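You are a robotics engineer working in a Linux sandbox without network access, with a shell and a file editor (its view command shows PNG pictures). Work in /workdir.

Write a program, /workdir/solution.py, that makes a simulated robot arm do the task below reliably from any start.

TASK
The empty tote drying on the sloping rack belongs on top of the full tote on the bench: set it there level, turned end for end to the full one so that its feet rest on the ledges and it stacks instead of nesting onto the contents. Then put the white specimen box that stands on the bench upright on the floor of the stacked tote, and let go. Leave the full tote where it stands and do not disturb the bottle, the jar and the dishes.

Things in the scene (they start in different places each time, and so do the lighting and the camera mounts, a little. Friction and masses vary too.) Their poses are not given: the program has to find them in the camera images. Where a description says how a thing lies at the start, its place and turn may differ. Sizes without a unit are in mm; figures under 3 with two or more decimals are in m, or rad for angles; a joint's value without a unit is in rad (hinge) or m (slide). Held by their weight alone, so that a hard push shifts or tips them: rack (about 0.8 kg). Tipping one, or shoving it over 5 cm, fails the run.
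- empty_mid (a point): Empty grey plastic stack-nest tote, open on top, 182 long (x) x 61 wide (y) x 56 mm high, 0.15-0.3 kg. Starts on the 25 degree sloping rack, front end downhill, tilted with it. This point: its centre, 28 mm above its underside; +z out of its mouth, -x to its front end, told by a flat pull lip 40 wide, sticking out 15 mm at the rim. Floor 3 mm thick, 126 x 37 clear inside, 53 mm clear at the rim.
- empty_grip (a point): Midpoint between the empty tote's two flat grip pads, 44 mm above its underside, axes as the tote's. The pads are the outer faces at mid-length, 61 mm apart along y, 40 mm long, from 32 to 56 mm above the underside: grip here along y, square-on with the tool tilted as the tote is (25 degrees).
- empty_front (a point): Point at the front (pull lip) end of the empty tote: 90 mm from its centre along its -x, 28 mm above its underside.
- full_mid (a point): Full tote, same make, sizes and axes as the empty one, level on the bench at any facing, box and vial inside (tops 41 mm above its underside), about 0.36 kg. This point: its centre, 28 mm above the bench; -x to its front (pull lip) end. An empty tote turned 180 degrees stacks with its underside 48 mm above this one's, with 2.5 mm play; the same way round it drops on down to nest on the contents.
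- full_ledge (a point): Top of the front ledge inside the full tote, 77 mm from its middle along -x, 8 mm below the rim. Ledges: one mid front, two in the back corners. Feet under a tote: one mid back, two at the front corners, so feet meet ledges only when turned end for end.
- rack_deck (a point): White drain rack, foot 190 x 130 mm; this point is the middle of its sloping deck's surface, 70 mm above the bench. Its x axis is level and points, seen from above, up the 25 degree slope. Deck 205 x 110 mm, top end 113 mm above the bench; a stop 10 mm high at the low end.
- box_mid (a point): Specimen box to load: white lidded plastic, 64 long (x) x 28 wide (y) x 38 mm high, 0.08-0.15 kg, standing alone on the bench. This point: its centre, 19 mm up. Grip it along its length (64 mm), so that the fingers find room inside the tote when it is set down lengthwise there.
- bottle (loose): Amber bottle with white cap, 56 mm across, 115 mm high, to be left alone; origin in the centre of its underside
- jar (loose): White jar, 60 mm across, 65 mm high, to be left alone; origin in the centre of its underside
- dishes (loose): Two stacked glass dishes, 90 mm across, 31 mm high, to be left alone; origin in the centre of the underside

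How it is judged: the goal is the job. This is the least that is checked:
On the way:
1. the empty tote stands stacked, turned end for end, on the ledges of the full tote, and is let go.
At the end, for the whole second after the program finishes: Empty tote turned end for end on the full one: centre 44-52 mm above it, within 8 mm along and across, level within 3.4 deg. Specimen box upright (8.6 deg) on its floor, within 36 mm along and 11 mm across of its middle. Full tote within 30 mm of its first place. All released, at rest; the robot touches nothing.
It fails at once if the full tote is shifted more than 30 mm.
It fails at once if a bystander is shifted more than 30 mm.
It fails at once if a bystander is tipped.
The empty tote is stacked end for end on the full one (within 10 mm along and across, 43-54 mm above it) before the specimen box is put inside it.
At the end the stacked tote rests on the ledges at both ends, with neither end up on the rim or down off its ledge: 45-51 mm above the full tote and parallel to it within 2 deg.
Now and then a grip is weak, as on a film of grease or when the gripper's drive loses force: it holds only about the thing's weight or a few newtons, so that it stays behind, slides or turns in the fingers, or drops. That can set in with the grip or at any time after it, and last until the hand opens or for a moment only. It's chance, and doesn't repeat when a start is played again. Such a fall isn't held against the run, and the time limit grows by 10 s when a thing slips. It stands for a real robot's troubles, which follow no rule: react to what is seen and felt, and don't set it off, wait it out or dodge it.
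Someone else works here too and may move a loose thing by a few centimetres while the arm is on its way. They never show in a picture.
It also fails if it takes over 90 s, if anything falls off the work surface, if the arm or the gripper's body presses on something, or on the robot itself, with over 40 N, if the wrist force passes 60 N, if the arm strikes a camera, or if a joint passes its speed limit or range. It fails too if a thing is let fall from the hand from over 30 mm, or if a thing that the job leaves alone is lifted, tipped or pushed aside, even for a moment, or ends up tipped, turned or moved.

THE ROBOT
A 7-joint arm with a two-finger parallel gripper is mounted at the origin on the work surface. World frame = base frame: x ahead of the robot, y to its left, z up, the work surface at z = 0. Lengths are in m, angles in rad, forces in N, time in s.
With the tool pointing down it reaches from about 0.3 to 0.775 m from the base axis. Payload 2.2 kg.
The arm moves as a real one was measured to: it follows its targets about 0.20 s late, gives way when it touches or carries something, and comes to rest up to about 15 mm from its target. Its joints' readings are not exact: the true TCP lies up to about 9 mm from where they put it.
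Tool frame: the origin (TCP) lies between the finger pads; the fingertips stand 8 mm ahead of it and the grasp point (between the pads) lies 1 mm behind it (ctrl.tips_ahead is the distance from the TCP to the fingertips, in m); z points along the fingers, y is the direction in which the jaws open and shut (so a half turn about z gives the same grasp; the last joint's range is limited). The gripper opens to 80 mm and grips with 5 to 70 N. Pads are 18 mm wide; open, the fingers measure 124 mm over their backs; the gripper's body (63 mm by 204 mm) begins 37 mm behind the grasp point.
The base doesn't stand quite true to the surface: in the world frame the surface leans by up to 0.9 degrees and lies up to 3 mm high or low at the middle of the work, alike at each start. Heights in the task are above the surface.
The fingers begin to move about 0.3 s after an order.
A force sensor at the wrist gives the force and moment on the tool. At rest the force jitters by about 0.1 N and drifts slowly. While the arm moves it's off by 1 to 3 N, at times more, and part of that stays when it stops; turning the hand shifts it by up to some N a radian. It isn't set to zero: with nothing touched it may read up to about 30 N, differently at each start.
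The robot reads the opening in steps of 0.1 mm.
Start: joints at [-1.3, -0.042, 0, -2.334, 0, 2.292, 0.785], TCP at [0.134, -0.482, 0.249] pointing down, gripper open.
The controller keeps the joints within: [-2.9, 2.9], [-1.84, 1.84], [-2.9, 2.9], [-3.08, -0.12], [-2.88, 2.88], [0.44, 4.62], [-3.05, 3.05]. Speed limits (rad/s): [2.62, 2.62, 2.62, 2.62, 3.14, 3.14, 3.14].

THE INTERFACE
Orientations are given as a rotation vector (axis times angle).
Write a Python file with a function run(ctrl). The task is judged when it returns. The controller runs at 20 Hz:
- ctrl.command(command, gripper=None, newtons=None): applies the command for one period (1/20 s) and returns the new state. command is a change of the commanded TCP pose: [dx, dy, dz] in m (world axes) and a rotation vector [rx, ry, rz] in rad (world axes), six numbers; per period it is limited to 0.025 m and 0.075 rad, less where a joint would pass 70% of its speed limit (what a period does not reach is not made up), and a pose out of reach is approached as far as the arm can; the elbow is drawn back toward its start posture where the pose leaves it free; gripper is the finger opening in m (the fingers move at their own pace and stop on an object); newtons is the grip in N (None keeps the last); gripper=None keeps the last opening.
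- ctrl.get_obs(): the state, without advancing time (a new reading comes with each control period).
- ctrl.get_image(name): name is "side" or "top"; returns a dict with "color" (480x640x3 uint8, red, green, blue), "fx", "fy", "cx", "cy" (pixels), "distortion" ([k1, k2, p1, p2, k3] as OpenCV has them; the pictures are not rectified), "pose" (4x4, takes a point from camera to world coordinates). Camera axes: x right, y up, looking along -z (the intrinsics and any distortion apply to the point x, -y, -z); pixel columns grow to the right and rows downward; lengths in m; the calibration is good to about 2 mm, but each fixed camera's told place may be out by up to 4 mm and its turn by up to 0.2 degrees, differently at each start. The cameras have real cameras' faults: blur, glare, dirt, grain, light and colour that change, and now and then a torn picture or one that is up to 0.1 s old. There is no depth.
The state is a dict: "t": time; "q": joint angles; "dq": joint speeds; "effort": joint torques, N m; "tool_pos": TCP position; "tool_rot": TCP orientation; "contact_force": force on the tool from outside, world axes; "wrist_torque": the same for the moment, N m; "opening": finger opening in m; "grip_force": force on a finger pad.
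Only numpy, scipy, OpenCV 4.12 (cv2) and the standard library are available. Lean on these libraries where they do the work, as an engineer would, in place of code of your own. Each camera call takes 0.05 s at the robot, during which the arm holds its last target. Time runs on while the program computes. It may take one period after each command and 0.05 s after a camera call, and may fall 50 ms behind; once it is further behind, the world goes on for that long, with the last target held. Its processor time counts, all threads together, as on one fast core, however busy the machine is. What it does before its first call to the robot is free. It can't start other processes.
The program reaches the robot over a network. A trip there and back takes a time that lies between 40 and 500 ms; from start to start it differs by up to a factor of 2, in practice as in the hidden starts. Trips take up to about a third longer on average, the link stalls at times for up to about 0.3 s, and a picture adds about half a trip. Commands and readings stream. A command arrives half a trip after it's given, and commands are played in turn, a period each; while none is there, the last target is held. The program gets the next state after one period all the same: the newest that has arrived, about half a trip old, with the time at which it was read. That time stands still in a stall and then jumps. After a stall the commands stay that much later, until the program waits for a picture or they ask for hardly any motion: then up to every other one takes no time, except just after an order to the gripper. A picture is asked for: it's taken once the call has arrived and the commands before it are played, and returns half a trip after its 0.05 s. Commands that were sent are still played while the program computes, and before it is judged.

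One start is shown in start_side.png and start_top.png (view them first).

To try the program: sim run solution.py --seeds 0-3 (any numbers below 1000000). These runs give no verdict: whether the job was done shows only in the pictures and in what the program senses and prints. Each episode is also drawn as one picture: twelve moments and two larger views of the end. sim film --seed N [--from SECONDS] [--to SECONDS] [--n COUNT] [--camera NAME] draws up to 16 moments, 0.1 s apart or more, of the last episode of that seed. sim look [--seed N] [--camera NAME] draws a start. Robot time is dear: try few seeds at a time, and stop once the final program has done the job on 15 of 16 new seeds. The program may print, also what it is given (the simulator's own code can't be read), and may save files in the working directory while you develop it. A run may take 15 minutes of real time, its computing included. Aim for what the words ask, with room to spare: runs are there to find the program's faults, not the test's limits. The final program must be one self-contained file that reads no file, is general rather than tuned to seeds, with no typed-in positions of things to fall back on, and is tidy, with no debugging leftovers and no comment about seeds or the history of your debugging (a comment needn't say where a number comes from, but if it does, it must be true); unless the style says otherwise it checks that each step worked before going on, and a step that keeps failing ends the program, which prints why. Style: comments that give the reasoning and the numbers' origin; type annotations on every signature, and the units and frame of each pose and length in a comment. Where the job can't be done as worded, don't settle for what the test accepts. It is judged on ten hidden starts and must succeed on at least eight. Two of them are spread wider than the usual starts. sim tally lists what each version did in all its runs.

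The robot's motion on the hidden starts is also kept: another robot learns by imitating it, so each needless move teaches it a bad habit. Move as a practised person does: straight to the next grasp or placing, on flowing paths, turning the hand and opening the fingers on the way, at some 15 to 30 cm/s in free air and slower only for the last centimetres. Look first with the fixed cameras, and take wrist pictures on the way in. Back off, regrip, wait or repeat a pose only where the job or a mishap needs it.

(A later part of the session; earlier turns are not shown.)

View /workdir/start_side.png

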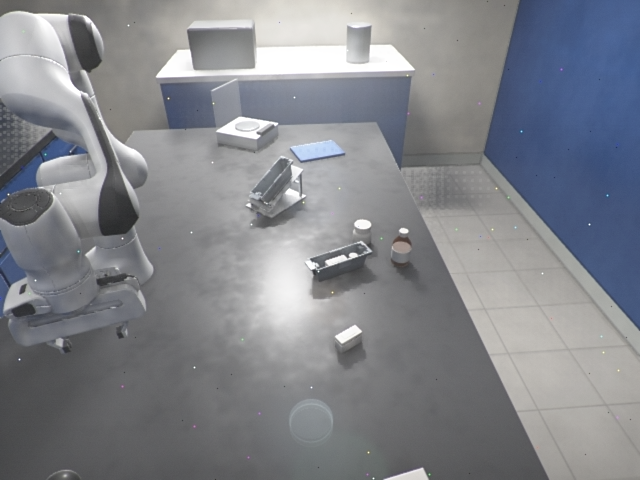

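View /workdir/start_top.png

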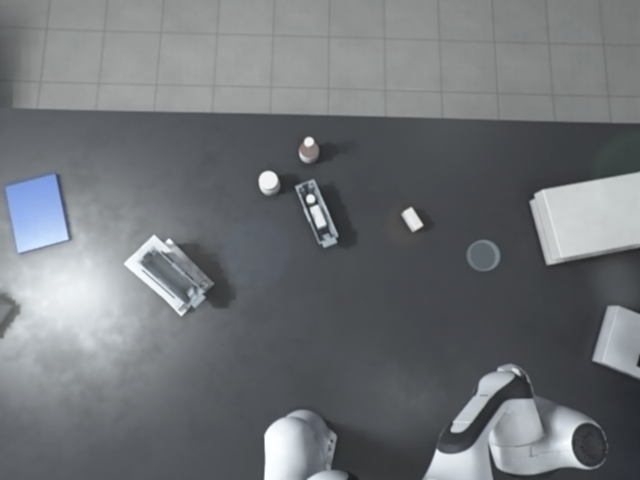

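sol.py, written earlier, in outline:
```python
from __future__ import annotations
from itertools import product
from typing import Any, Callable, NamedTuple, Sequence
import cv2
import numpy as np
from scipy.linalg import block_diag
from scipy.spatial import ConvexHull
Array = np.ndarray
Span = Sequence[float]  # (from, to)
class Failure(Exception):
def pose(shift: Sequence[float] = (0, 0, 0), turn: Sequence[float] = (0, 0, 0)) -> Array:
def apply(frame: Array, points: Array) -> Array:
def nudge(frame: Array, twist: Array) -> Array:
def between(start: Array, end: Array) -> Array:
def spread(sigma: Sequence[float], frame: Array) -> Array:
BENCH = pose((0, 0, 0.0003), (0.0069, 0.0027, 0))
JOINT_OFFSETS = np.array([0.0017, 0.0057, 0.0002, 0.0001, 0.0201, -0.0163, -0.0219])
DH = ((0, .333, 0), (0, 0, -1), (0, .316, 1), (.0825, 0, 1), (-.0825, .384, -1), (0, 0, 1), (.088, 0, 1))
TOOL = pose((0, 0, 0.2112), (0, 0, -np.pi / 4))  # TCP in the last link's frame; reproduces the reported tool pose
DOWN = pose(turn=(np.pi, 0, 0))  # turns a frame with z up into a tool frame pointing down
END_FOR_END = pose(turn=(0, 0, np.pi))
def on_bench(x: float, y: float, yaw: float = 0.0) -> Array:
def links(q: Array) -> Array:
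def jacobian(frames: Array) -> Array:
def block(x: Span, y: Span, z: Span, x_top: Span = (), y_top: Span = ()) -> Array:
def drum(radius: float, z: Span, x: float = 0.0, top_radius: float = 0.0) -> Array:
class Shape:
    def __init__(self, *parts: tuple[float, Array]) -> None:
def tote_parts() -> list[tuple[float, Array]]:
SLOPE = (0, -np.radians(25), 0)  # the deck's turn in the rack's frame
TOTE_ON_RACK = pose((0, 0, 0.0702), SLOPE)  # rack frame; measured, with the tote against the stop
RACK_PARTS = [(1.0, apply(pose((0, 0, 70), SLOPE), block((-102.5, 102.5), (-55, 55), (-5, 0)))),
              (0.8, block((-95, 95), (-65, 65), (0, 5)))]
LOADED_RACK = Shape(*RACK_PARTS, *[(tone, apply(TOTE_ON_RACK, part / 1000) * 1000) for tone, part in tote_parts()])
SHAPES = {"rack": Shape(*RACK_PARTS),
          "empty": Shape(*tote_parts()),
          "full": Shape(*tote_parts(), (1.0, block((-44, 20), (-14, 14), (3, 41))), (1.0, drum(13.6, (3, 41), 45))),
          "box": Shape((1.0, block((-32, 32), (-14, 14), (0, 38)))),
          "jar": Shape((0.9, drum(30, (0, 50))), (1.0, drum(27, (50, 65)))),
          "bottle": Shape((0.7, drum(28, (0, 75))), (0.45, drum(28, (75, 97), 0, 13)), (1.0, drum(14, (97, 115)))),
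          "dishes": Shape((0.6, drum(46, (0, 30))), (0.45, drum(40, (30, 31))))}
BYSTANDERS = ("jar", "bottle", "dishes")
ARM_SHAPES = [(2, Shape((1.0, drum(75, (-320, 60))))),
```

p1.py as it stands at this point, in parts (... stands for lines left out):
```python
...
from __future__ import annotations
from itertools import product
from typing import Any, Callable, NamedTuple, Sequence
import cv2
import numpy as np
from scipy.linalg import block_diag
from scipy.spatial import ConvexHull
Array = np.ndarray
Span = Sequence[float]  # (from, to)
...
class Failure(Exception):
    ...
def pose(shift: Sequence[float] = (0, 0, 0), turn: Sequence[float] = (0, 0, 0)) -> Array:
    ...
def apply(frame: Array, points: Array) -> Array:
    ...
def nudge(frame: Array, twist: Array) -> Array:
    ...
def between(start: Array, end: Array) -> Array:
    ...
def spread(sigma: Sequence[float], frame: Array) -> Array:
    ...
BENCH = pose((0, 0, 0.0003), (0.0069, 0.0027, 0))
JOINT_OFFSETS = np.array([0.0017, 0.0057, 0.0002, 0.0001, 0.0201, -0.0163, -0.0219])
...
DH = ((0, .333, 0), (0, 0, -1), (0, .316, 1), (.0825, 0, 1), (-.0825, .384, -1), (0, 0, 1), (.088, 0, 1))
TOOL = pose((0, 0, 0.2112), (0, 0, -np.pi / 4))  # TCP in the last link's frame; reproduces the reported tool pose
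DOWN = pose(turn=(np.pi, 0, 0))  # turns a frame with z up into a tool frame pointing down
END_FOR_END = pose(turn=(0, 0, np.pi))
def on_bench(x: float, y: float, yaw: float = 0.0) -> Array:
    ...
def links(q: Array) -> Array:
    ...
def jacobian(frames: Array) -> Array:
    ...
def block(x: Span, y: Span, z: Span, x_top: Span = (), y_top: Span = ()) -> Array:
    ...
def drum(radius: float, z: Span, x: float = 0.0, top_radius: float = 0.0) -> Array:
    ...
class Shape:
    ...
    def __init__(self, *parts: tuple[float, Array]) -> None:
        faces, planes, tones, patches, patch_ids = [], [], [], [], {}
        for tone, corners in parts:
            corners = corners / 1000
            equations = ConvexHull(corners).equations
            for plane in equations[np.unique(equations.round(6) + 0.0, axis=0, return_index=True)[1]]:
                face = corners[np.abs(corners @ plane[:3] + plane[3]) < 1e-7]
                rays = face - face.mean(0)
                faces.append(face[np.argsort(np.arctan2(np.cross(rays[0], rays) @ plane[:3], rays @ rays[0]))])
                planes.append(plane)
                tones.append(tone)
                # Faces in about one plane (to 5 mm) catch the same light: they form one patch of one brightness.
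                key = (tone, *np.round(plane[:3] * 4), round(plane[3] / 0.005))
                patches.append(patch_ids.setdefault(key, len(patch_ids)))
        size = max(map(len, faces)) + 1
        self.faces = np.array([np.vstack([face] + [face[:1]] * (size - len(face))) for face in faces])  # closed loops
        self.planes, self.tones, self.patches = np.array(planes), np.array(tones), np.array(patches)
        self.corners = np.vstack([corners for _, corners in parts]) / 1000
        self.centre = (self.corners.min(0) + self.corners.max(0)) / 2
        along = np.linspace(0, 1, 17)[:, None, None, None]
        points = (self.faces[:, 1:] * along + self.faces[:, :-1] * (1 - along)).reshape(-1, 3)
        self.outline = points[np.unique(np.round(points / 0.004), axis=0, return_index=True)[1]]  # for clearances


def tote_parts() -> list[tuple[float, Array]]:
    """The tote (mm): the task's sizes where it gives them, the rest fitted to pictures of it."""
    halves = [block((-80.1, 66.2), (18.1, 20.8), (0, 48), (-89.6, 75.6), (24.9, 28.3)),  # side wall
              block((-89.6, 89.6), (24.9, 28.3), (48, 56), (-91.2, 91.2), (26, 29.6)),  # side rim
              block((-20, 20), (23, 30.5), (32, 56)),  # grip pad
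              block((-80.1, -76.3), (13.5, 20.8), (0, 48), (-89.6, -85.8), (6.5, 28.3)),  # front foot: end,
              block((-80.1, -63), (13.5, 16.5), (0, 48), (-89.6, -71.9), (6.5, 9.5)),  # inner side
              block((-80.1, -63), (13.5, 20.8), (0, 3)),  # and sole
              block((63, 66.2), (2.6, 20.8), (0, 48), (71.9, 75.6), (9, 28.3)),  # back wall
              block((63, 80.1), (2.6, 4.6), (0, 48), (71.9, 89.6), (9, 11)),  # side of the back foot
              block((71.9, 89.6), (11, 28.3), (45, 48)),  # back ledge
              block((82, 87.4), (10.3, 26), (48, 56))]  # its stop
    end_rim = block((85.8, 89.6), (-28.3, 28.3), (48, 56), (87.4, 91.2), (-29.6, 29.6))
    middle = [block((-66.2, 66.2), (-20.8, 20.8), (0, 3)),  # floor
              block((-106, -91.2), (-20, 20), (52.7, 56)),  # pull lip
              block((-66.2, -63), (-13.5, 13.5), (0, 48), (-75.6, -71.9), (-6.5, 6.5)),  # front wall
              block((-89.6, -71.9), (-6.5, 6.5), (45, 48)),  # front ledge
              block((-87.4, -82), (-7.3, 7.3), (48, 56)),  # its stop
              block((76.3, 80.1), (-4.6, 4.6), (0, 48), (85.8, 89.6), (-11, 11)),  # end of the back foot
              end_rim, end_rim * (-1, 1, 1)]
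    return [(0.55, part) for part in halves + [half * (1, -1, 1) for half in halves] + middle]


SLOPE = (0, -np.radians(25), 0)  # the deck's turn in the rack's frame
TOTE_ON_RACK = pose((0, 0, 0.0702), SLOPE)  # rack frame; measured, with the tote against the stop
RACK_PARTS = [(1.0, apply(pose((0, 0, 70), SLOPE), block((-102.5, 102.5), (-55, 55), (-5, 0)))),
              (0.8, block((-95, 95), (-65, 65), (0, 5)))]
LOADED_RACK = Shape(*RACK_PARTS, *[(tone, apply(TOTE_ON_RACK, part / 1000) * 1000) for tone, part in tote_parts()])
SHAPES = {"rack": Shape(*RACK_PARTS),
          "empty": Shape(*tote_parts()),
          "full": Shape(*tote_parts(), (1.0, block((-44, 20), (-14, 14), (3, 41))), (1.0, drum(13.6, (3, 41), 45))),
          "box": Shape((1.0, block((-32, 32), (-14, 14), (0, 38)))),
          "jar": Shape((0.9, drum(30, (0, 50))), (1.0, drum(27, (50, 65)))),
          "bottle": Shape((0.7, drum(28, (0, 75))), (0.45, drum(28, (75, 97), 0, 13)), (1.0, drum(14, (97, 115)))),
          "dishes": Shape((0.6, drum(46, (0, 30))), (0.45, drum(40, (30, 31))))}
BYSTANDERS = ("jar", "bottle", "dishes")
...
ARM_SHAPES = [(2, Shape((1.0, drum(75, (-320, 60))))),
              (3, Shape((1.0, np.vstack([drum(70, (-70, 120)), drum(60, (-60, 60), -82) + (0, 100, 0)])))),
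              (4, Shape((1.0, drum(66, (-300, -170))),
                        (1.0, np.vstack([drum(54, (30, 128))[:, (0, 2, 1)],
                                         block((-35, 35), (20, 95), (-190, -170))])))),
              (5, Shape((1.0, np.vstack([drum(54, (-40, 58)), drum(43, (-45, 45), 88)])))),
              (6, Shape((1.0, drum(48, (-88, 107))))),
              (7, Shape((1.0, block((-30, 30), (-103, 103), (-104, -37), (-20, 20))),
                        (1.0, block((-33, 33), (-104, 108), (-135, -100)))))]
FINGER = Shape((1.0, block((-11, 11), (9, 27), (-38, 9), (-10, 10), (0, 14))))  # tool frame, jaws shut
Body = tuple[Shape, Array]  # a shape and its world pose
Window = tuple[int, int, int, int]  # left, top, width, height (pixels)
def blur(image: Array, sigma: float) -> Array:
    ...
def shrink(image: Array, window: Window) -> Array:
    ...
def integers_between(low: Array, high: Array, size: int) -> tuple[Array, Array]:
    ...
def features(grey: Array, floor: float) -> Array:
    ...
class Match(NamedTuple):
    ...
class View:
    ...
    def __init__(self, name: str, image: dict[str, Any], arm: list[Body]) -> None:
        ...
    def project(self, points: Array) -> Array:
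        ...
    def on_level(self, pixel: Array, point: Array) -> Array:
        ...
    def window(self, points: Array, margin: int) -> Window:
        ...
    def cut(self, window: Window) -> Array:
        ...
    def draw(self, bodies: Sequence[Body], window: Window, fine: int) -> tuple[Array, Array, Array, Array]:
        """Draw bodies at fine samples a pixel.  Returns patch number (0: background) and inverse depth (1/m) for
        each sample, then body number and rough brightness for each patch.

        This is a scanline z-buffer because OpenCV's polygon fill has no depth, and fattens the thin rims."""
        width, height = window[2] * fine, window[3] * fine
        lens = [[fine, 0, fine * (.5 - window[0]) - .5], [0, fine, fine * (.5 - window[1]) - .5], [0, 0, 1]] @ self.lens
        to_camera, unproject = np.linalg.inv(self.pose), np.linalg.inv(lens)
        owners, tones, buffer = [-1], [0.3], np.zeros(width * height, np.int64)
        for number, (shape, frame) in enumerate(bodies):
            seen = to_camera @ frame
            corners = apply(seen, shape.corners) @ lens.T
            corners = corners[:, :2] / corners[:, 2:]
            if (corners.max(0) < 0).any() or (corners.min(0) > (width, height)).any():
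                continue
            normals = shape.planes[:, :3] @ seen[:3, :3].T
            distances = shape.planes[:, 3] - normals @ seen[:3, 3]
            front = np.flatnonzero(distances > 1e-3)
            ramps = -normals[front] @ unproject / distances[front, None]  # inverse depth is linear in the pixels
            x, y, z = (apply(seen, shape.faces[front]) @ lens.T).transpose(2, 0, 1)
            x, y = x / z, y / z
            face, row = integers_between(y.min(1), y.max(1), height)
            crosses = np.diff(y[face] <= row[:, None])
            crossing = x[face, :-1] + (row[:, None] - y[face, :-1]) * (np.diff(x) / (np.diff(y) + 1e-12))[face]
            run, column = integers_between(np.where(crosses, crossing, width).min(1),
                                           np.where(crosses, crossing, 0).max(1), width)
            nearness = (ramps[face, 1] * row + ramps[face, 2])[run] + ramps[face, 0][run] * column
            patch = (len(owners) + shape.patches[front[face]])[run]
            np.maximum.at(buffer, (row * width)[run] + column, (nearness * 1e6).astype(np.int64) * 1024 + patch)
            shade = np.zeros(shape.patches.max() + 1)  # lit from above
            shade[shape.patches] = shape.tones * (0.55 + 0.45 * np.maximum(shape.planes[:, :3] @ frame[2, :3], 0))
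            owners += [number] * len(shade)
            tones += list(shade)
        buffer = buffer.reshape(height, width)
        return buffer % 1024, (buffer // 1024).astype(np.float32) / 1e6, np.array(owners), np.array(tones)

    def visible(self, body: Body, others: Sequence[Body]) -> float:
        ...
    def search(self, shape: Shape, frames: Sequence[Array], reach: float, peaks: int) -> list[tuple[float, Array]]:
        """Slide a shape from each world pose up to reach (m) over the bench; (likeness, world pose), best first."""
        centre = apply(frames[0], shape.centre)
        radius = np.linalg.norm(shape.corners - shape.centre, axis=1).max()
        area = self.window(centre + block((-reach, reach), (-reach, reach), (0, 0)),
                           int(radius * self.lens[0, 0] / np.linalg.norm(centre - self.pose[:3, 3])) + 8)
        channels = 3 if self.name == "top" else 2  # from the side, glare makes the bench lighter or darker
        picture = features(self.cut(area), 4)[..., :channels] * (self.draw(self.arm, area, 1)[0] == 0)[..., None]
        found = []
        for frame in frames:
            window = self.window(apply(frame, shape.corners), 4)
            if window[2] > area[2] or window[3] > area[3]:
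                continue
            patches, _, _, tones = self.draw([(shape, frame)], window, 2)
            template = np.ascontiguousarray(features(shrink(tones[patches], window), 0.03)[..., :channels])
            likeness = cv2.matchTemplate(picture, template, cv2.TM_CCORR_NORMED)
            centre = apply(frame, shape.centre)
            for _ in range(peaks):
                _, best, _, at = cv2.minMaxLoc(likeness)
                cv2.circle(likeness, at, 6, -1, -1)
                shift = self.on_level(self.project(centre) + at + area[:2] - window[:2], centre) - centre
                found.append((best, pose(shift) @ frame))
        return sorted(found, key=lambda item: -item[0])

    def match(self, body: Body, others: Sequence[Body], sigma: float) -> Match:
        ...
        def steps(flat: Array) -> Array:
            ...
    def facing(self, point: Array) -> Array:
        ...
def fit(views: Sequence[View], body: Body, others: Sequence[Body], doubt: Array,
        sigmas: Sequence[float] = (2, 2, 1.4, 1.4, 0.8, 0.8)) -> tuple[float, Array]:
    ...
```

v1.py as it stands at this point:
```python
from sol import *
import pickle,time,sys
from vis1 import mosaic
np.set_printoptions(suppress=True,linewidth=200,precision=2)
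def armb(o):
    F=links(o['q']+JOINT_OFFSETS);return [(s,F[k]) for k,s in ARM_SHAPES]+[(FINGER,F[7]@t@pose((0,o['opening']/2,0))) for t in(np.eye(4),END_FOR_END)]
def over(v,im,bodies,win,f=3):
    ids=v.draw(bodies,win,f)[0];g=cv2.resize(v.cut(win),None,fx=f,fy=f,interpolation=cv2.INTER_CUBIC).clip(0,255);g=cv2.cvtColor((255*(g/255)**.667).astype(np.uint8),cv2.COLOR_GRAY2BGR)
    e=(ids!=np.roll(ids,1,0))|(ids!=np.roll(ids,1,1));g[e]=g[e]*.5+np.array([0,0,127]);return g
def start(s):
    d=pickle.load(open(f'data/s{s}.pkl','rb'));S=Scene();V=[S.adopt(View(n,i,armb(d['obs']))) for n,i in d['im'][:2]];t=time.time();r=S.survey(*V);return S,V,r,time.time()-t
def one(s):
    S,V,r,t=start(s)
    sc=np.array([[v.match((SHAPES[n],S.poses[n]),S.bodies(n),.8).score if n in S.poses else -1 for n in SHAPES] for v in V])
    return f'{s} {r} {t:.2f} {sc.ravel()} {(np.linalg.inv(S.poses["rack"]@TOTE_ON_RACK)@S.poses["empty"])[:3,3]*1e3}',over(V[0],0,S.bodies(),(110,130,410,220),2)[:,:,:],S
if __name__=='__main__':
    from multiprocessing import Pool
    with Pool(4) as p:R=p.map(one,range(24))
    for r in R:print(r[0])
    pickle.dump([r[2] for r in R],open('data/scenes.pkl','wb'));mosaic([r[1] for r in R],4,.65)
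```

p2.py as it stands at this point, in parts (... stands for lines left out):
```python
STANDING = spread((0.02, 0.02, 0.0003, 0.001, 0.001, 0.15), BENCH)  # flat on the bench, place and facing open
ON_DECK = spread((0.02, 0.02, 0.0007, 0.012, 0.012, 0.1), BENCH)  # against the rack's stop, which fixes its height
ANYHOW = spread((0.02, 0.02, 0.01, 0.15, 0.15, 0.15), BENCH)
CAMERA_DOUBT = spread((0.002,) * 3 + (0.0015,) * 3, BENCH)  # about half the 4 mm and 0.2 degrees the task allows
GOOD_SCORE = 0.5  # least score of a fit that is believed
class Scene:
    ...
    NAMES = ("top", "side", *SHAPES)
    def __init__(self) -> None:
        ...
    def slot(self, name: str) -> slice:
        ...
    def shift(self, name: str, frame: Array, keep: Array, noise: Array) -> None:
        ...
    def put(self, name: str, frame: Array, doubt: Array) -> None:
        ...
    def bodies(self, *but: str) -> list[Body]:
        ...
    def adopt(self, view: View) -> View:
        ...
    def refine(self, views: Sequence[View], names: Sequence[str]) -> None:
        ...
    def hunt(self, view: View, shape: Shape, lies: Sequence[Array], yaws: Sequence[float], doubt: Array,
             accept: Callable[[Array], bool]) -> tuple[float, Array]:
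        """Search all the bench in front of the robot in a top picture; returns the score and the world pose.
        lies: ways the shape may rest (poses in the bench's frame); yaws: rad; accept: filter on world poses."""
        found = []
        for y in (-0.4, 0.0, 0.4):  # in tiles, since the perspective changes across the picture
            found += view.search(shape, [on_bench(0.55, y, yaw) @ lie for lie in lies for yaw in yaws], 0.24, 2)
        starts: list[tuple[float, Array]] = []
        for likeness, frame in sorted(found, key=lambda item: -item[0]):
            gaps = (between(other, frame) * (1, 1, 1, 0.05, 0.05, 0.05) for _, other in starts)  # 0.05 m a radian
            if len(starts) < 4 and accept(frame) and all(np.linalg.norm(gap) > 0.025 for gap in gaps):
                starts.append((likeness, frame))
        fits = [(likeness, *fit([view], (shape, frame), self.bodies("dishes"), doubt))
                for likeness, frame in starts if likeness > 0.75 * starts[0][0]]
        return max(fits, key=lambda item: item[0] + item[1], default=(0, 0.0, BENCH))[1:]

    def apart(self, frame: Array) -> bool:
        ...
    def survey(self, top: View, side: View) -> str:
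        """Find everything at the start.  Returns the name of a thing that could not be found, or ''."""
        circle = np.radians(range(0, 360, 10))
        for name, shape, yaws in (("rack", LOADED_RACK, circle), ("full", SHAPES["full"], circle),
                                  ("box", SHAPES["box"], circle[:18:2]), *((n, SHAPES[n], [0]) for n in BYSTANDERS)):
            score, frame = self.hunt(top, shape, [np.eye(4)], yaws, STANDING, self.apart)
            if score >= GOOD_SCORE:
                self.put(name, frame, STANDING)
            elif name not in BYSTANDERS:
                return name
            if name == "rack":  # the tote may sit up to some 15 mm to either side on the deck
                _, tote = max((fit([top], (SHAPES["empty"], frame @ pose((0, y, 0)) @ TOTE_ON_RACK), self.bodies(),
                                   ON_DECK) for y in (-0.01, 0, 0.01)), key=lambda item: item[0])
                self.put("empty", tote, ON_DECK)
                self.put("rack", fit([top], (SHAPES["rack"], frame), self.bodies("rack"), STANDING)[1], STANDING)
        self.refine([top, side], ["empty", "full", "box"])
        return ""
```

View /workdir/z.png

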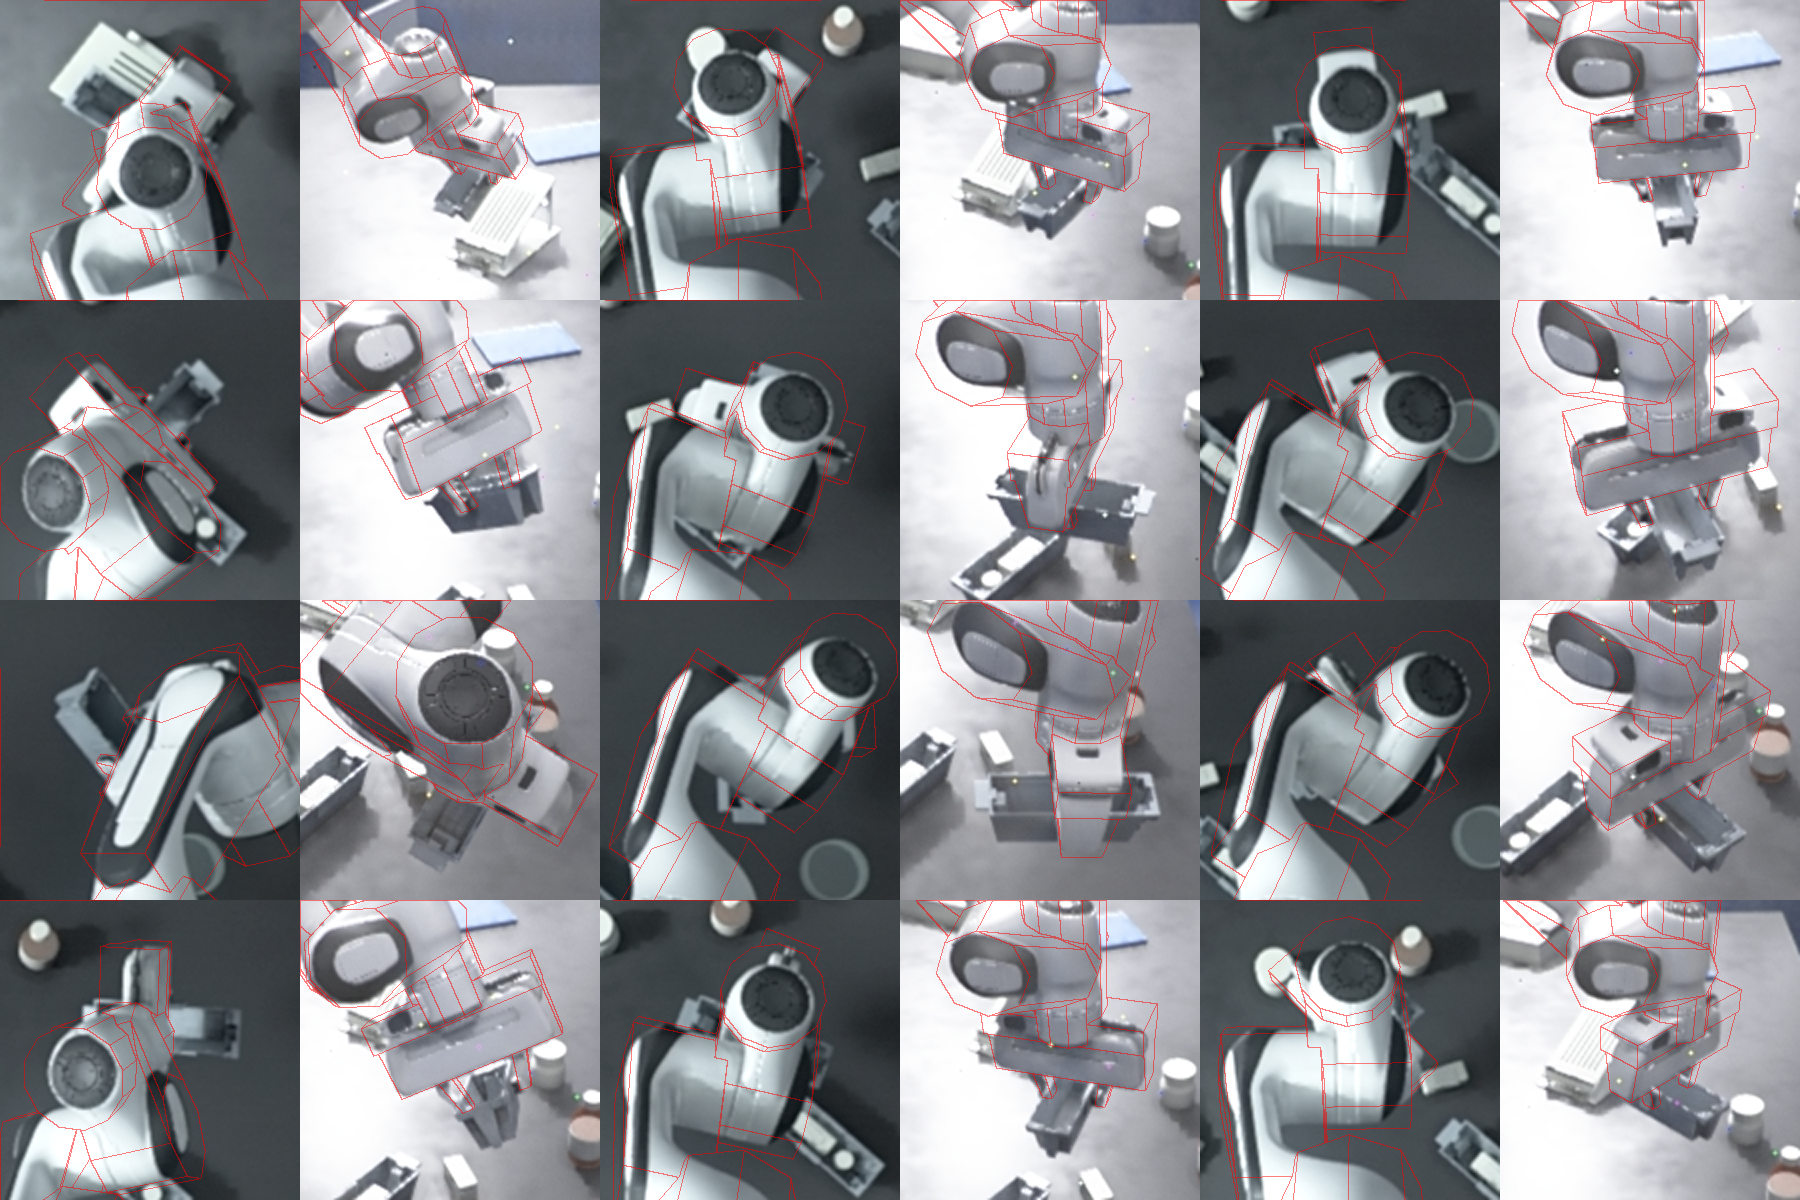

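```bash
cd /workdir; export OPENBLAS_NUM_THREADS=1; cat > v2.py <<'E'
from v1 import *
O=pickle.load(open('data/poses.pkl','rb'));J=[];K=[]
for s,f,k in((0,'ex1',13),(8,'cal8',11),(19,'cal19',9)):
    i=pickle.load(open(f'data/{f}.pkl','rb'))[1][k];v=View('top',i[0],[]);sc,T=fit([v],(SHAPES['rack'],O[s][3]),[],STANDING);print(sc)
    g=np.stack(np.meshgrid(np.arange(-120,120,.4),np.arange(-80,80,.4)),-1)/1e3;Q=apply(T@pose((0,0,.07),SLOPE),np.dstack([g,g[...,0]*0]))
    im=cv2.remap(v.grey,v.project(Q).astype(np.float32),None,cv2.INTER_CUBIC).clip(0,255).astype(np.uint8);p=im[:,200:400].mean(1)
    print([round(-80+.4*j,1) for j in range(80,320) if p[j]==p[j-8:j+8].min()]);im[::50,::5]=0;im[::5,::50]=0;J.append(im)
    v=View('side',i[1],[]);w=v.window(apply(T,SHAPES['rack'].corners),6);K.append(over(v,0,[(SHAPES['rack'],T)],w,6))
mosaic([cv2.cvtColor(j,cv2.COLOR_GRAY2BGR) for j in J]+K,3,1)
E
python3 v2.py
```

View /workdir/z.png

```text
0.6709977388381958
[-48.0, -38.4, -26.4, -14.4, -2.4, 9.6, 22.0, 34.0, 44.4]
0.41589319705963135
[-48.0, -37.6, -25.6, -13.6, -1.6, 10.8, 22.8, 34.8, 46.4, 46.8]
0.296405553817749
[-38.4, -26.4, -14.4, -2.4, 10.0, 22.0, 33.6, 44.8]
```

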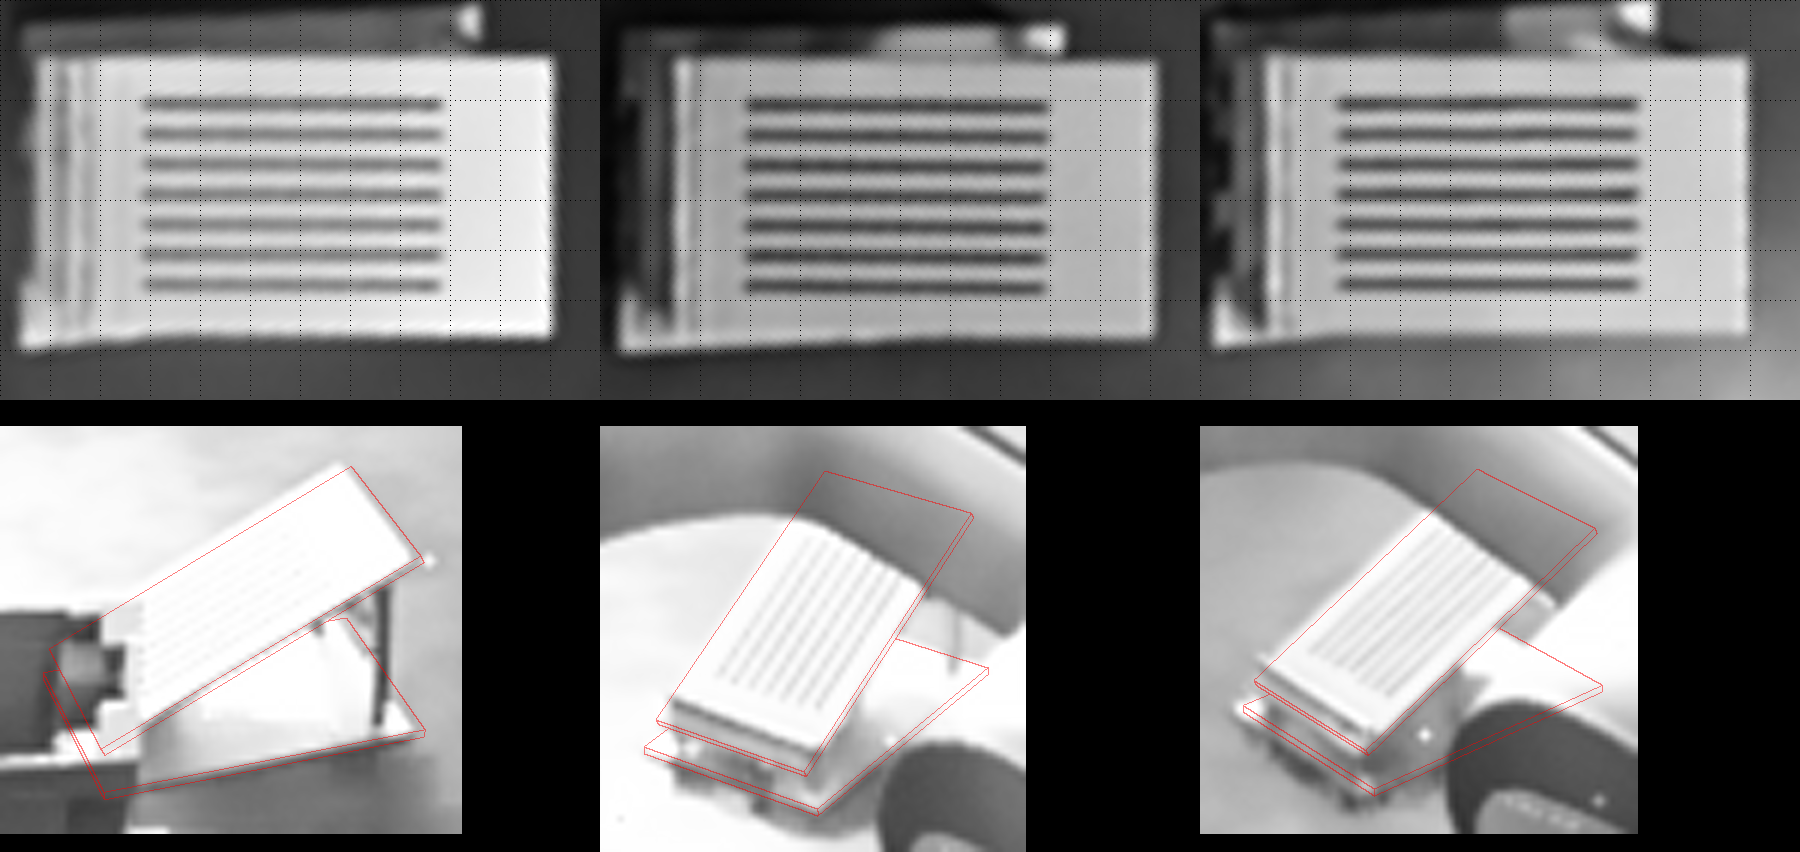

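```bash
cd /workdir; export OPENBLAS_NUM_THREADS=1; python3 - <<'E'
s=open('p1.py').read()
a=s.index('RACK_PARTS =');b=s.index('LOADED_RACK =')
s=s[:a]+'''DECK_PARTS = [(1.0, block((-102.5, 102.5), (-55, 55), (-5, 0))), (0.9, block((-87, -81), (-55, 55), (0, 10))),
              *[(0.5, block((-60, 60), (y - 2, y + 2), (0, 0.1))) for y in range(-36, 37, 12)]]  # deck, stop, slots
RACK_PARTS = [(0.7, block((-95, 95), (-65, 65), (0, 5))),
              *[(tone, apply(pose((0, 0, 70), SLOPE), part)) for tone, part in DECK_PARTS]]
'''+s[b:]
open('p1.py','w').write(s)
E
cat p1.py p2.py > sol.py; sed -i 's/^def start(s):/import sol;sol.GOOD_SCORE=.2\ndef start(s):/' v1.py; python3 v1.py
```

View /workdir/z.png

```text
0  2.92 [0.81 0.83 0.91 0.99 0.86 0.71 0.78 0.45 0.83 0.91 0.93 0.66 0.28 0.5 ] [-4.75  1.28  2.36]
1  2.75 [0.68 0.7  0.9  0.97 0.8  0.82 0.83 0.74 0.79 0.83 0.79 0.67 0.42 0.32] [ -0.93 -11.73   0.58]
2  2.86 [0.8  0.8  0.94 0.98 0.94 0.82 0.86 0.39 0.83 0.89 0.89 0.67 0.53 0.36] [-0.17 -2.12  0.03]
3  2.76 [0.84 0.75 0.92 0.99 0.89 0.76 0.8  0.35 0.75 0.95 0.95 0.77 0.38 0.45] [ 0.75  5.66 -1.01]
4  2.77 [0.8  0.87 0.95 0.98 0.91 0.73 0.86 0.28 0.85 0.93 0.92 0.79 0.44 0.43] [-2.59 11.52  1.14]
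5  2.64 [0.76 0.72 0.83 0.98 0.88 0.77 0.86 0.59 0.78 0.91 0.9  0.51 0.34 0.42] [-2.37  6.52  0.92]
6  2.95 [0.73 0.89 0.88 0.94 0.9  0.89 0.82 0.53 0.89 0.9  0.97 0.89 0.73 0.46] [ 0.45  5.83 -0.43]
7  2.82 [0.78 0.77 0.93 0.99 0.93 0.74 0.82 0.46 0.83 0.87 0.75 0.66 0.29 0.48] [-2.46  1.39  1.09]
8  2.88 [0.81 0.75 0.94 0.99 0.93 0.8  0.86 0.49 0.81 0.93 0.89 0.73 0.44 0.55] [-1.11  6.94  0.43]
9  2.64 [0.56 0.67 0.85 0.93 0.69 0.6  0.62 0.43 0.78 0.89 0.89 0.49 0.49 0.45] [-6.89  7.45  3.67]
10  2.72 [0.82 0.74 0.91 0.98 0.84 0.63 0.73 0.36 0.85 0.89 0.93 0.76 0.46 0.54] [-1.73  4.98  1.15]
11  2.73 [0.63 0.79 0.9  0.98 0.81 0.84 0.78 0.71 0.83 0.83 0.78 0.51 0.44 0.35] [ -0.65 -12.39   0.58]
12  2.78 [0.73 0.68 0.94 0.9  0.92 0.78 0.85 0.66 0.85 0.92 0.92 0.71 0.45 0.43] [-3.51  1.01  1.59]
13  2.71 [0.79 0.73 0.96 0.97 0.75 0.57 0.62 0.51 0.82 0.95 0.91 0.56 0.34 0.4 ] [-5.58  6.86  2.79]
14  2.77 [0.73 0.71 0.94 0.98 0.91 0.88 0.83 0.66 0.8  0.85 0.97 0.85 0.76 0.56] [-6.55 -5.33  3.18]
15  2.65 [0.74 0.62 0.95 0.95 0.93 0.49 0.84 0.53 0.9  0.9  0.89 0.7  0.19 0.64] [ -1.54 -14.35   0.53]
16  2.77 [0.75 0.76 0.96 0.96 0.9  0.91 0.77 0.69 0.77 0.94 0.91 0.84 0.54 0.41] [-2.27 10.68  0.97]
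17  2.84 [0.68 0.7  0.89 0.99 0.79 0.83 0.8  0.46 0.83 0.92 0.93 0.78 0.52 0.34] [-1.07  1.05  0.85]
18  2.93 [0.73 0.63 0.82 0.91 0.92 0.82 0.89 0.66 0.84 0.9  0.77 0.48 0.47 0.45] [-2.68  6.28  1.6 ]
19  2.73 [0.66 0.67 0.96 0.99 0.84 0.67 0.76 0.36 0.78 0.94 0.87 0.66 0.3  0.53] [-5.04  5.74  2.25]
20  2.68 [0.78 0.67 0.86 0.99 0.96 0.86 0.82 0.36 0.85 0.87 0.94 0.8  0.49 0.49] [ -1.45 -11.89   0.45]
21  2.79 [0.66 0.75 0.94 0.97 0.74 0.61 0.73 0.34 0.82 0.94 0.96 0.6  0.26 0.38] [-4.61  2.18  2.54]
22  2.88 [0.84 0.78 0.9  0.98 0.94 0.84 0.84 0.65 0.84 0.86 0.94 0.82 0.45 0.59] [-5.74 -8.88  3.11]
23  2.63 [0.81 0.84 0.96 0.98 0.85 0.7  0.84 0.37 0.81 0.93 0.88 0.63 0.34 0.54] [-4.96 -4.58  2.23]
```

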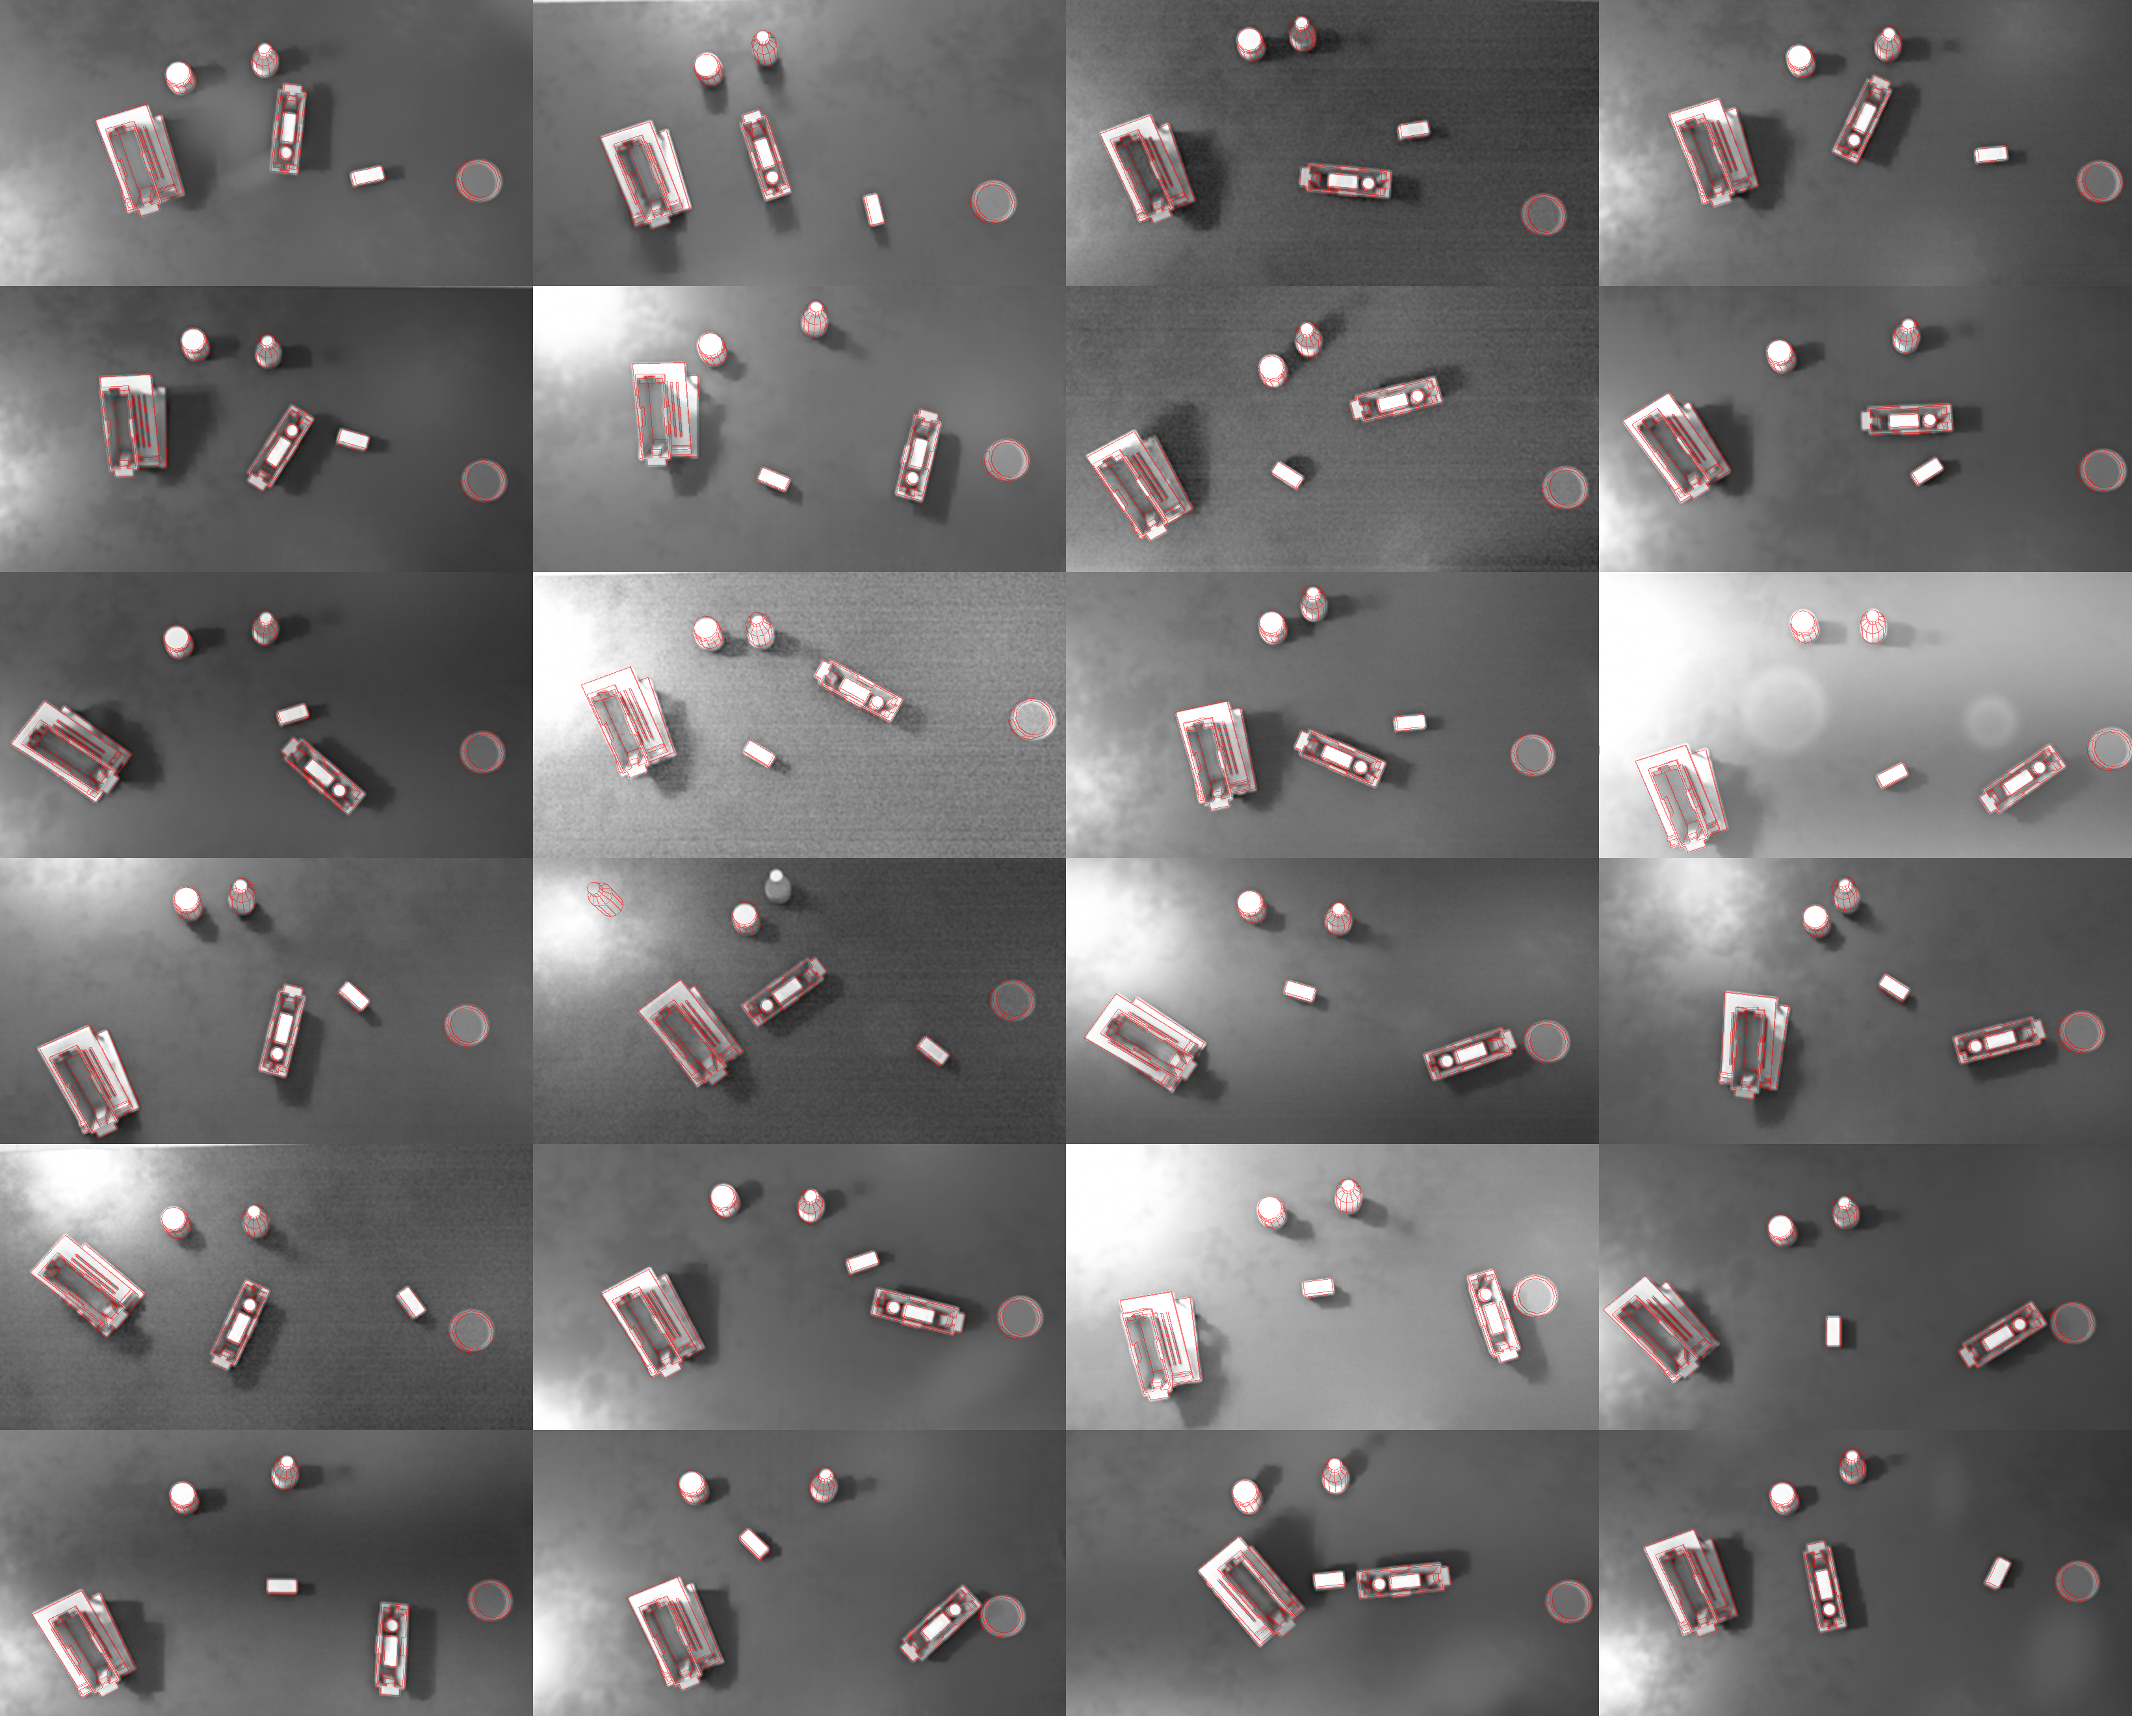

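```bash
cd /workdir; export OPENBLAS_NUM_THREADS=1; python3 - <<'E'
s=open('p1.py').read()
s=s.replace("""        picture = features(self.cut(area), 4)[..., :channels] * (self.draw(self.arm, area, 1)[0] == 0)[..., None]
""","""        picture = features(self.cut(area), 4)[..., :channels] * (self.draw(self.arm, area, 1)[0] == 0)[..., None]
        picture = cv2.pyrDown(picture)  # half size is close enough for the fit that follows
""")
s=s.replace("template = np.ascontiguousarray(features(shrink(tones[patches], window), 0.03)[..., :channels])","template = cv2.pyrDown(features(shrink(tones[patches], window), 0.03)[..., :channels])")
s=s.replace("cv2.circle(likeness, at, 6, -1, -1)","cv2.circle(likeness, at, 3, -1, -1)").replace("self.project(centre) + at + area[:2] - window[:2]","self.project(centre) + 2 * np.array(at) + area[:2] - window[:2]")
s=s.replace("""            corners = apply(seen, shape.corners) @ lens.T
            corners = corners[:, :2] / corners[:, 2:]
            if (corners.max(0) < 0).any() or (corners.min(0) > (width, height)).any():
                continue
""","""            corners = apply(seen, shape.bounds) @ lens.T
            corners = corners[:, :2] / corners[:, 2:]
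            if (corners.max(0) < 0).any() or (corners.min(0) > (width, height)).any():
                continue
""")
s=s.replace("        self.centre = (self.corners.min(0) + self.corners.max(0)) / 2\n","        self.bounds = block(*zip(self.corners.min(0), self.corners.max(0)))\n        self.centre = self.bounds.mean(0)\n")
open('p1.py','w').write(s)
s=open('p2.py').read()
s=s.replace("on_bench(0.55, y, yaw) @ lie for lie in lies for yaw in yaws], 0.24, 2)","on_bench(0.58, y, yaw) @ lie for lie in lies for yaw in yaws], 0.25, 2)")
s=s.replace("""                self.put("rack", fit([top], (SHAPES["rack"], frame), self.bodies("rack"), STANDING)[1], STANDING)
""","").replace("""        return ""
""","""        self.put("rack", fit([top], (SHAPES["rack"], self.poses["rack"]), self.bodies("rack"), STANDING)[1], STANDING)
        return ""
""")
open('p2.py','w').write(s)
E
cat p1.py p2.py > sol.py; python3 v1.py; python3 -c "
from v1 import *
import cProfile,pstats
cProfile.run('start(3)','/tmp/p');pstats.Stats('/tmp/p').sort_stats('cumtime').print_stats(18)" | tail -24 | cut -c1-150
```

```text
0  1.70 [0.85 0.8  0.91 0.99 0.86 0.71 0.75 0.45 0.84 0.91 0.93 0.66 0.28 0.54] [-1.47  2.39  0.84]
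1  1.60 [0.86 0.76 0.9  0.98 0.81 0.82 0.84 0.79 0.8  0.83 0.79 0.67 0.42 0.32] [-2.18 -9.42  1.2 ]
2  1.67 [0.8  0.74 0.94 0.98 0.93 0.83 0.86 0.39 0.82 0.89 0.89 0.65 0.53 0.4 ] [ 0.06 -0.4  -0.23]
3  1.61 [0.84 0.8  0.93 0.99 0.89 0.77 0.76 0.34 0.73 0.95 0.95 0.78 0.4  0.42] [ 1.05  4.97 -1.22]
4  1.48 [0.8  0.87 0.95 0.98 0.9  0.73 0.86 0.28 0.85 0.93 0.92 0.8  0.45 0.42] [-1.28 12.61  0.52]
5  1.54 [0.75 0.73 0.83 0.98 0.88 0.77 0.86 0.59 0.78 0.91 0.9  0.5  0.35 0.42] [-1.4   5.68  0.51]
6  1.69 [0.75 0.87 0.88 0.95 0.91 0.89 0.82 0.55 0.84 0.89 0.97 0.88 0.73 0.47] [ 0.15  6.97 -0.41]
7  1.62 [0.79 0.76 0.93 0.99 0.93 0.75 0.82 0.5  0.82 0.87 0.75 0.66 0.29 0.56] [-1.07  0.71  0.45]
8  1.72 [0.81 0.76 0.94 0.99 0.93 0.8  0.86 0.49 0.81 0.94 0.89 0.73 0.44 0.57] [-0.68  6.73  0.24]
9  1.66 [0.61 0.67 0.85 0.93 0.69 0.6  0.6  0.46 0.8  0.89 0.89 0.5  0.49 0.54] [-1.75  7.6   1.23]
10  1.54 [0.83 0.76 0.91 0.98 0.83 0.64 0.73 0.38 0.83 0.88 0.93 0.77 0.49 0.54] [ 1.87  5.62 -0.62]
11  1.53 [0.68 0.79 0.9  0.98 0.81 0.83 0.78 0.7  0.83 0.83 0.79 0.5  0.44 0.34] [ -1.61 -11.4    1.02]
12  1.63 [0.77 0.71 0.94 0.9  0.92 0.79 0.84 0.69 0.87 0.92 0.92 0.7  0.45 0.45] [-2.96  0.64  1.35]
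13  1.67 [0.79 0.79 0.96 0.97 0.75 0.56 0.64 0.53 0.81 0.95 0.9  0.56 0.3  0.4 ] [-2.87  5.91  1.53]
14  1.61 [0.8  0.79 0.94 0.97 0.91 0.88 0.84 0.65 0.8  0.85 0.97 0.87 0.77 0.57] [-4.69 -3.91  2.25]
15  1.52 [0.83 0.74 0.95 0.96 0.93 0.49 0.85 0.53 0.9  0.89 0.89 0.7  0.19 0.63] [ -1.07 -12.66   0.29]
16  1.60 [0.77 0.76 0.96 0.96 0.9  0.92 0.77 0.69 0.74 0.94 0.91 0.84 0.55 0.41] [-3.95 11.66  1.76]
17  1.52 [0.86 0.7  0.89 0.99 0.8  0.83 0.8  0.47 0.83 0.92 0.94 0.77 0.52 0.36] [-0.86  3.47  0.76]
18  1.77 [0.74 0.63 0.82 0.91 0.92 0.82 0.89 0.67 0.84 0.9  0.77 0.47 0.47 0.49] [-1.66  6.76  1.11]
19  1.58 [0.68 0.68 0.95 0.99 0.84 0.67 0.75 0.36 0.79 0.93 0.88 0.67 0.3  0.52] [-2.03  5.42  0.84]
20  1.60 [0.79 0.67 0.86 0.98 0.96 0.87 0.82 0.36 0.86 0.87 0.94 0.8  0.49 0.48] [ -2.17 -11.84   0.81]
21  1.49 [0.82 0.66 0.94 0.97 0.73 0.61 0.74 0.34 0.81 0.94 0.96 0.6  0.26 0.38] [-0.75  4.85  0.75]
22  1.71 [0.85 0.78 0.9  0.98 0.94 0.84 0.85 0.66 0.85 0.86 0.94 0.83 0.46 0.58] [-4.86 -9.04  2.68]
23  1.53 [0.83 0.85 0.96 0.98 0.85 0.69 0.84 0.39 0.82 0.93 0.88 0.63 0.34 0.57] [-3.09 -5.17  1.4 ]
   Ordered by: cumulative time
   List reduced from 223 to 18 due to restriction <18>

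   ncalls  tottime  percall  cumtime  percall filename:lineno(function)
        1    0.000    0.000    1.829    1.829 {built-in method builtins.exec}
        1    0.001    0.001    1.829    1.829 <string>:1(<module>)
        1    0.000    0.000    1.829    1.829 /workdir/v1.py:11(start)
        1    0.000    0.000    1.807    1.807 /workdir/sol.py:514(survey)
        6    0.001    0.000    1.413    0.236 /workdir/sol.py:493(hunt)
       18    0.023    0.001    1.135    0.063 /workdir/sol.py:314(search)
      252    0.669    0.003    0.669    0.003 {matchTemplate}
      102    0.209    0.002    0.638    0.006 /workdir/sol.py:339(match)
       12    0.003    0.000    0.491    0.041 /workdir/sol.py:410(fit)
      372    0.217    0.001    0.454    0.001 /workdir/sol.py:272(draw)
        1    0.002    0.002    0.166    0.166 /workdir/sol.py:471(refine)
  238/199    0.000    0.000    0.159    0.001 {built-in method builtins.max}
        4    0.000    0.000    0.159    0.040 /workdir/sol.py:525(<genexpr>)
    10652    0.108    0.000    0.108    0.000 {method 'reduce' of 'numpy.ufunc' objects}
     2634    0.003    0.000    0.082    0.000 /workdir/sol.py:200(blur)
     2634    0.079    0.000    0.079    0.000 {GaussianBlur}
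      270    0.014    0.000    0.079    0.000 /workdir/sol.py:218(features)
      796    0.026    0.000    0.066    0.000 /workdir/sol.py:210(integers_between)
```

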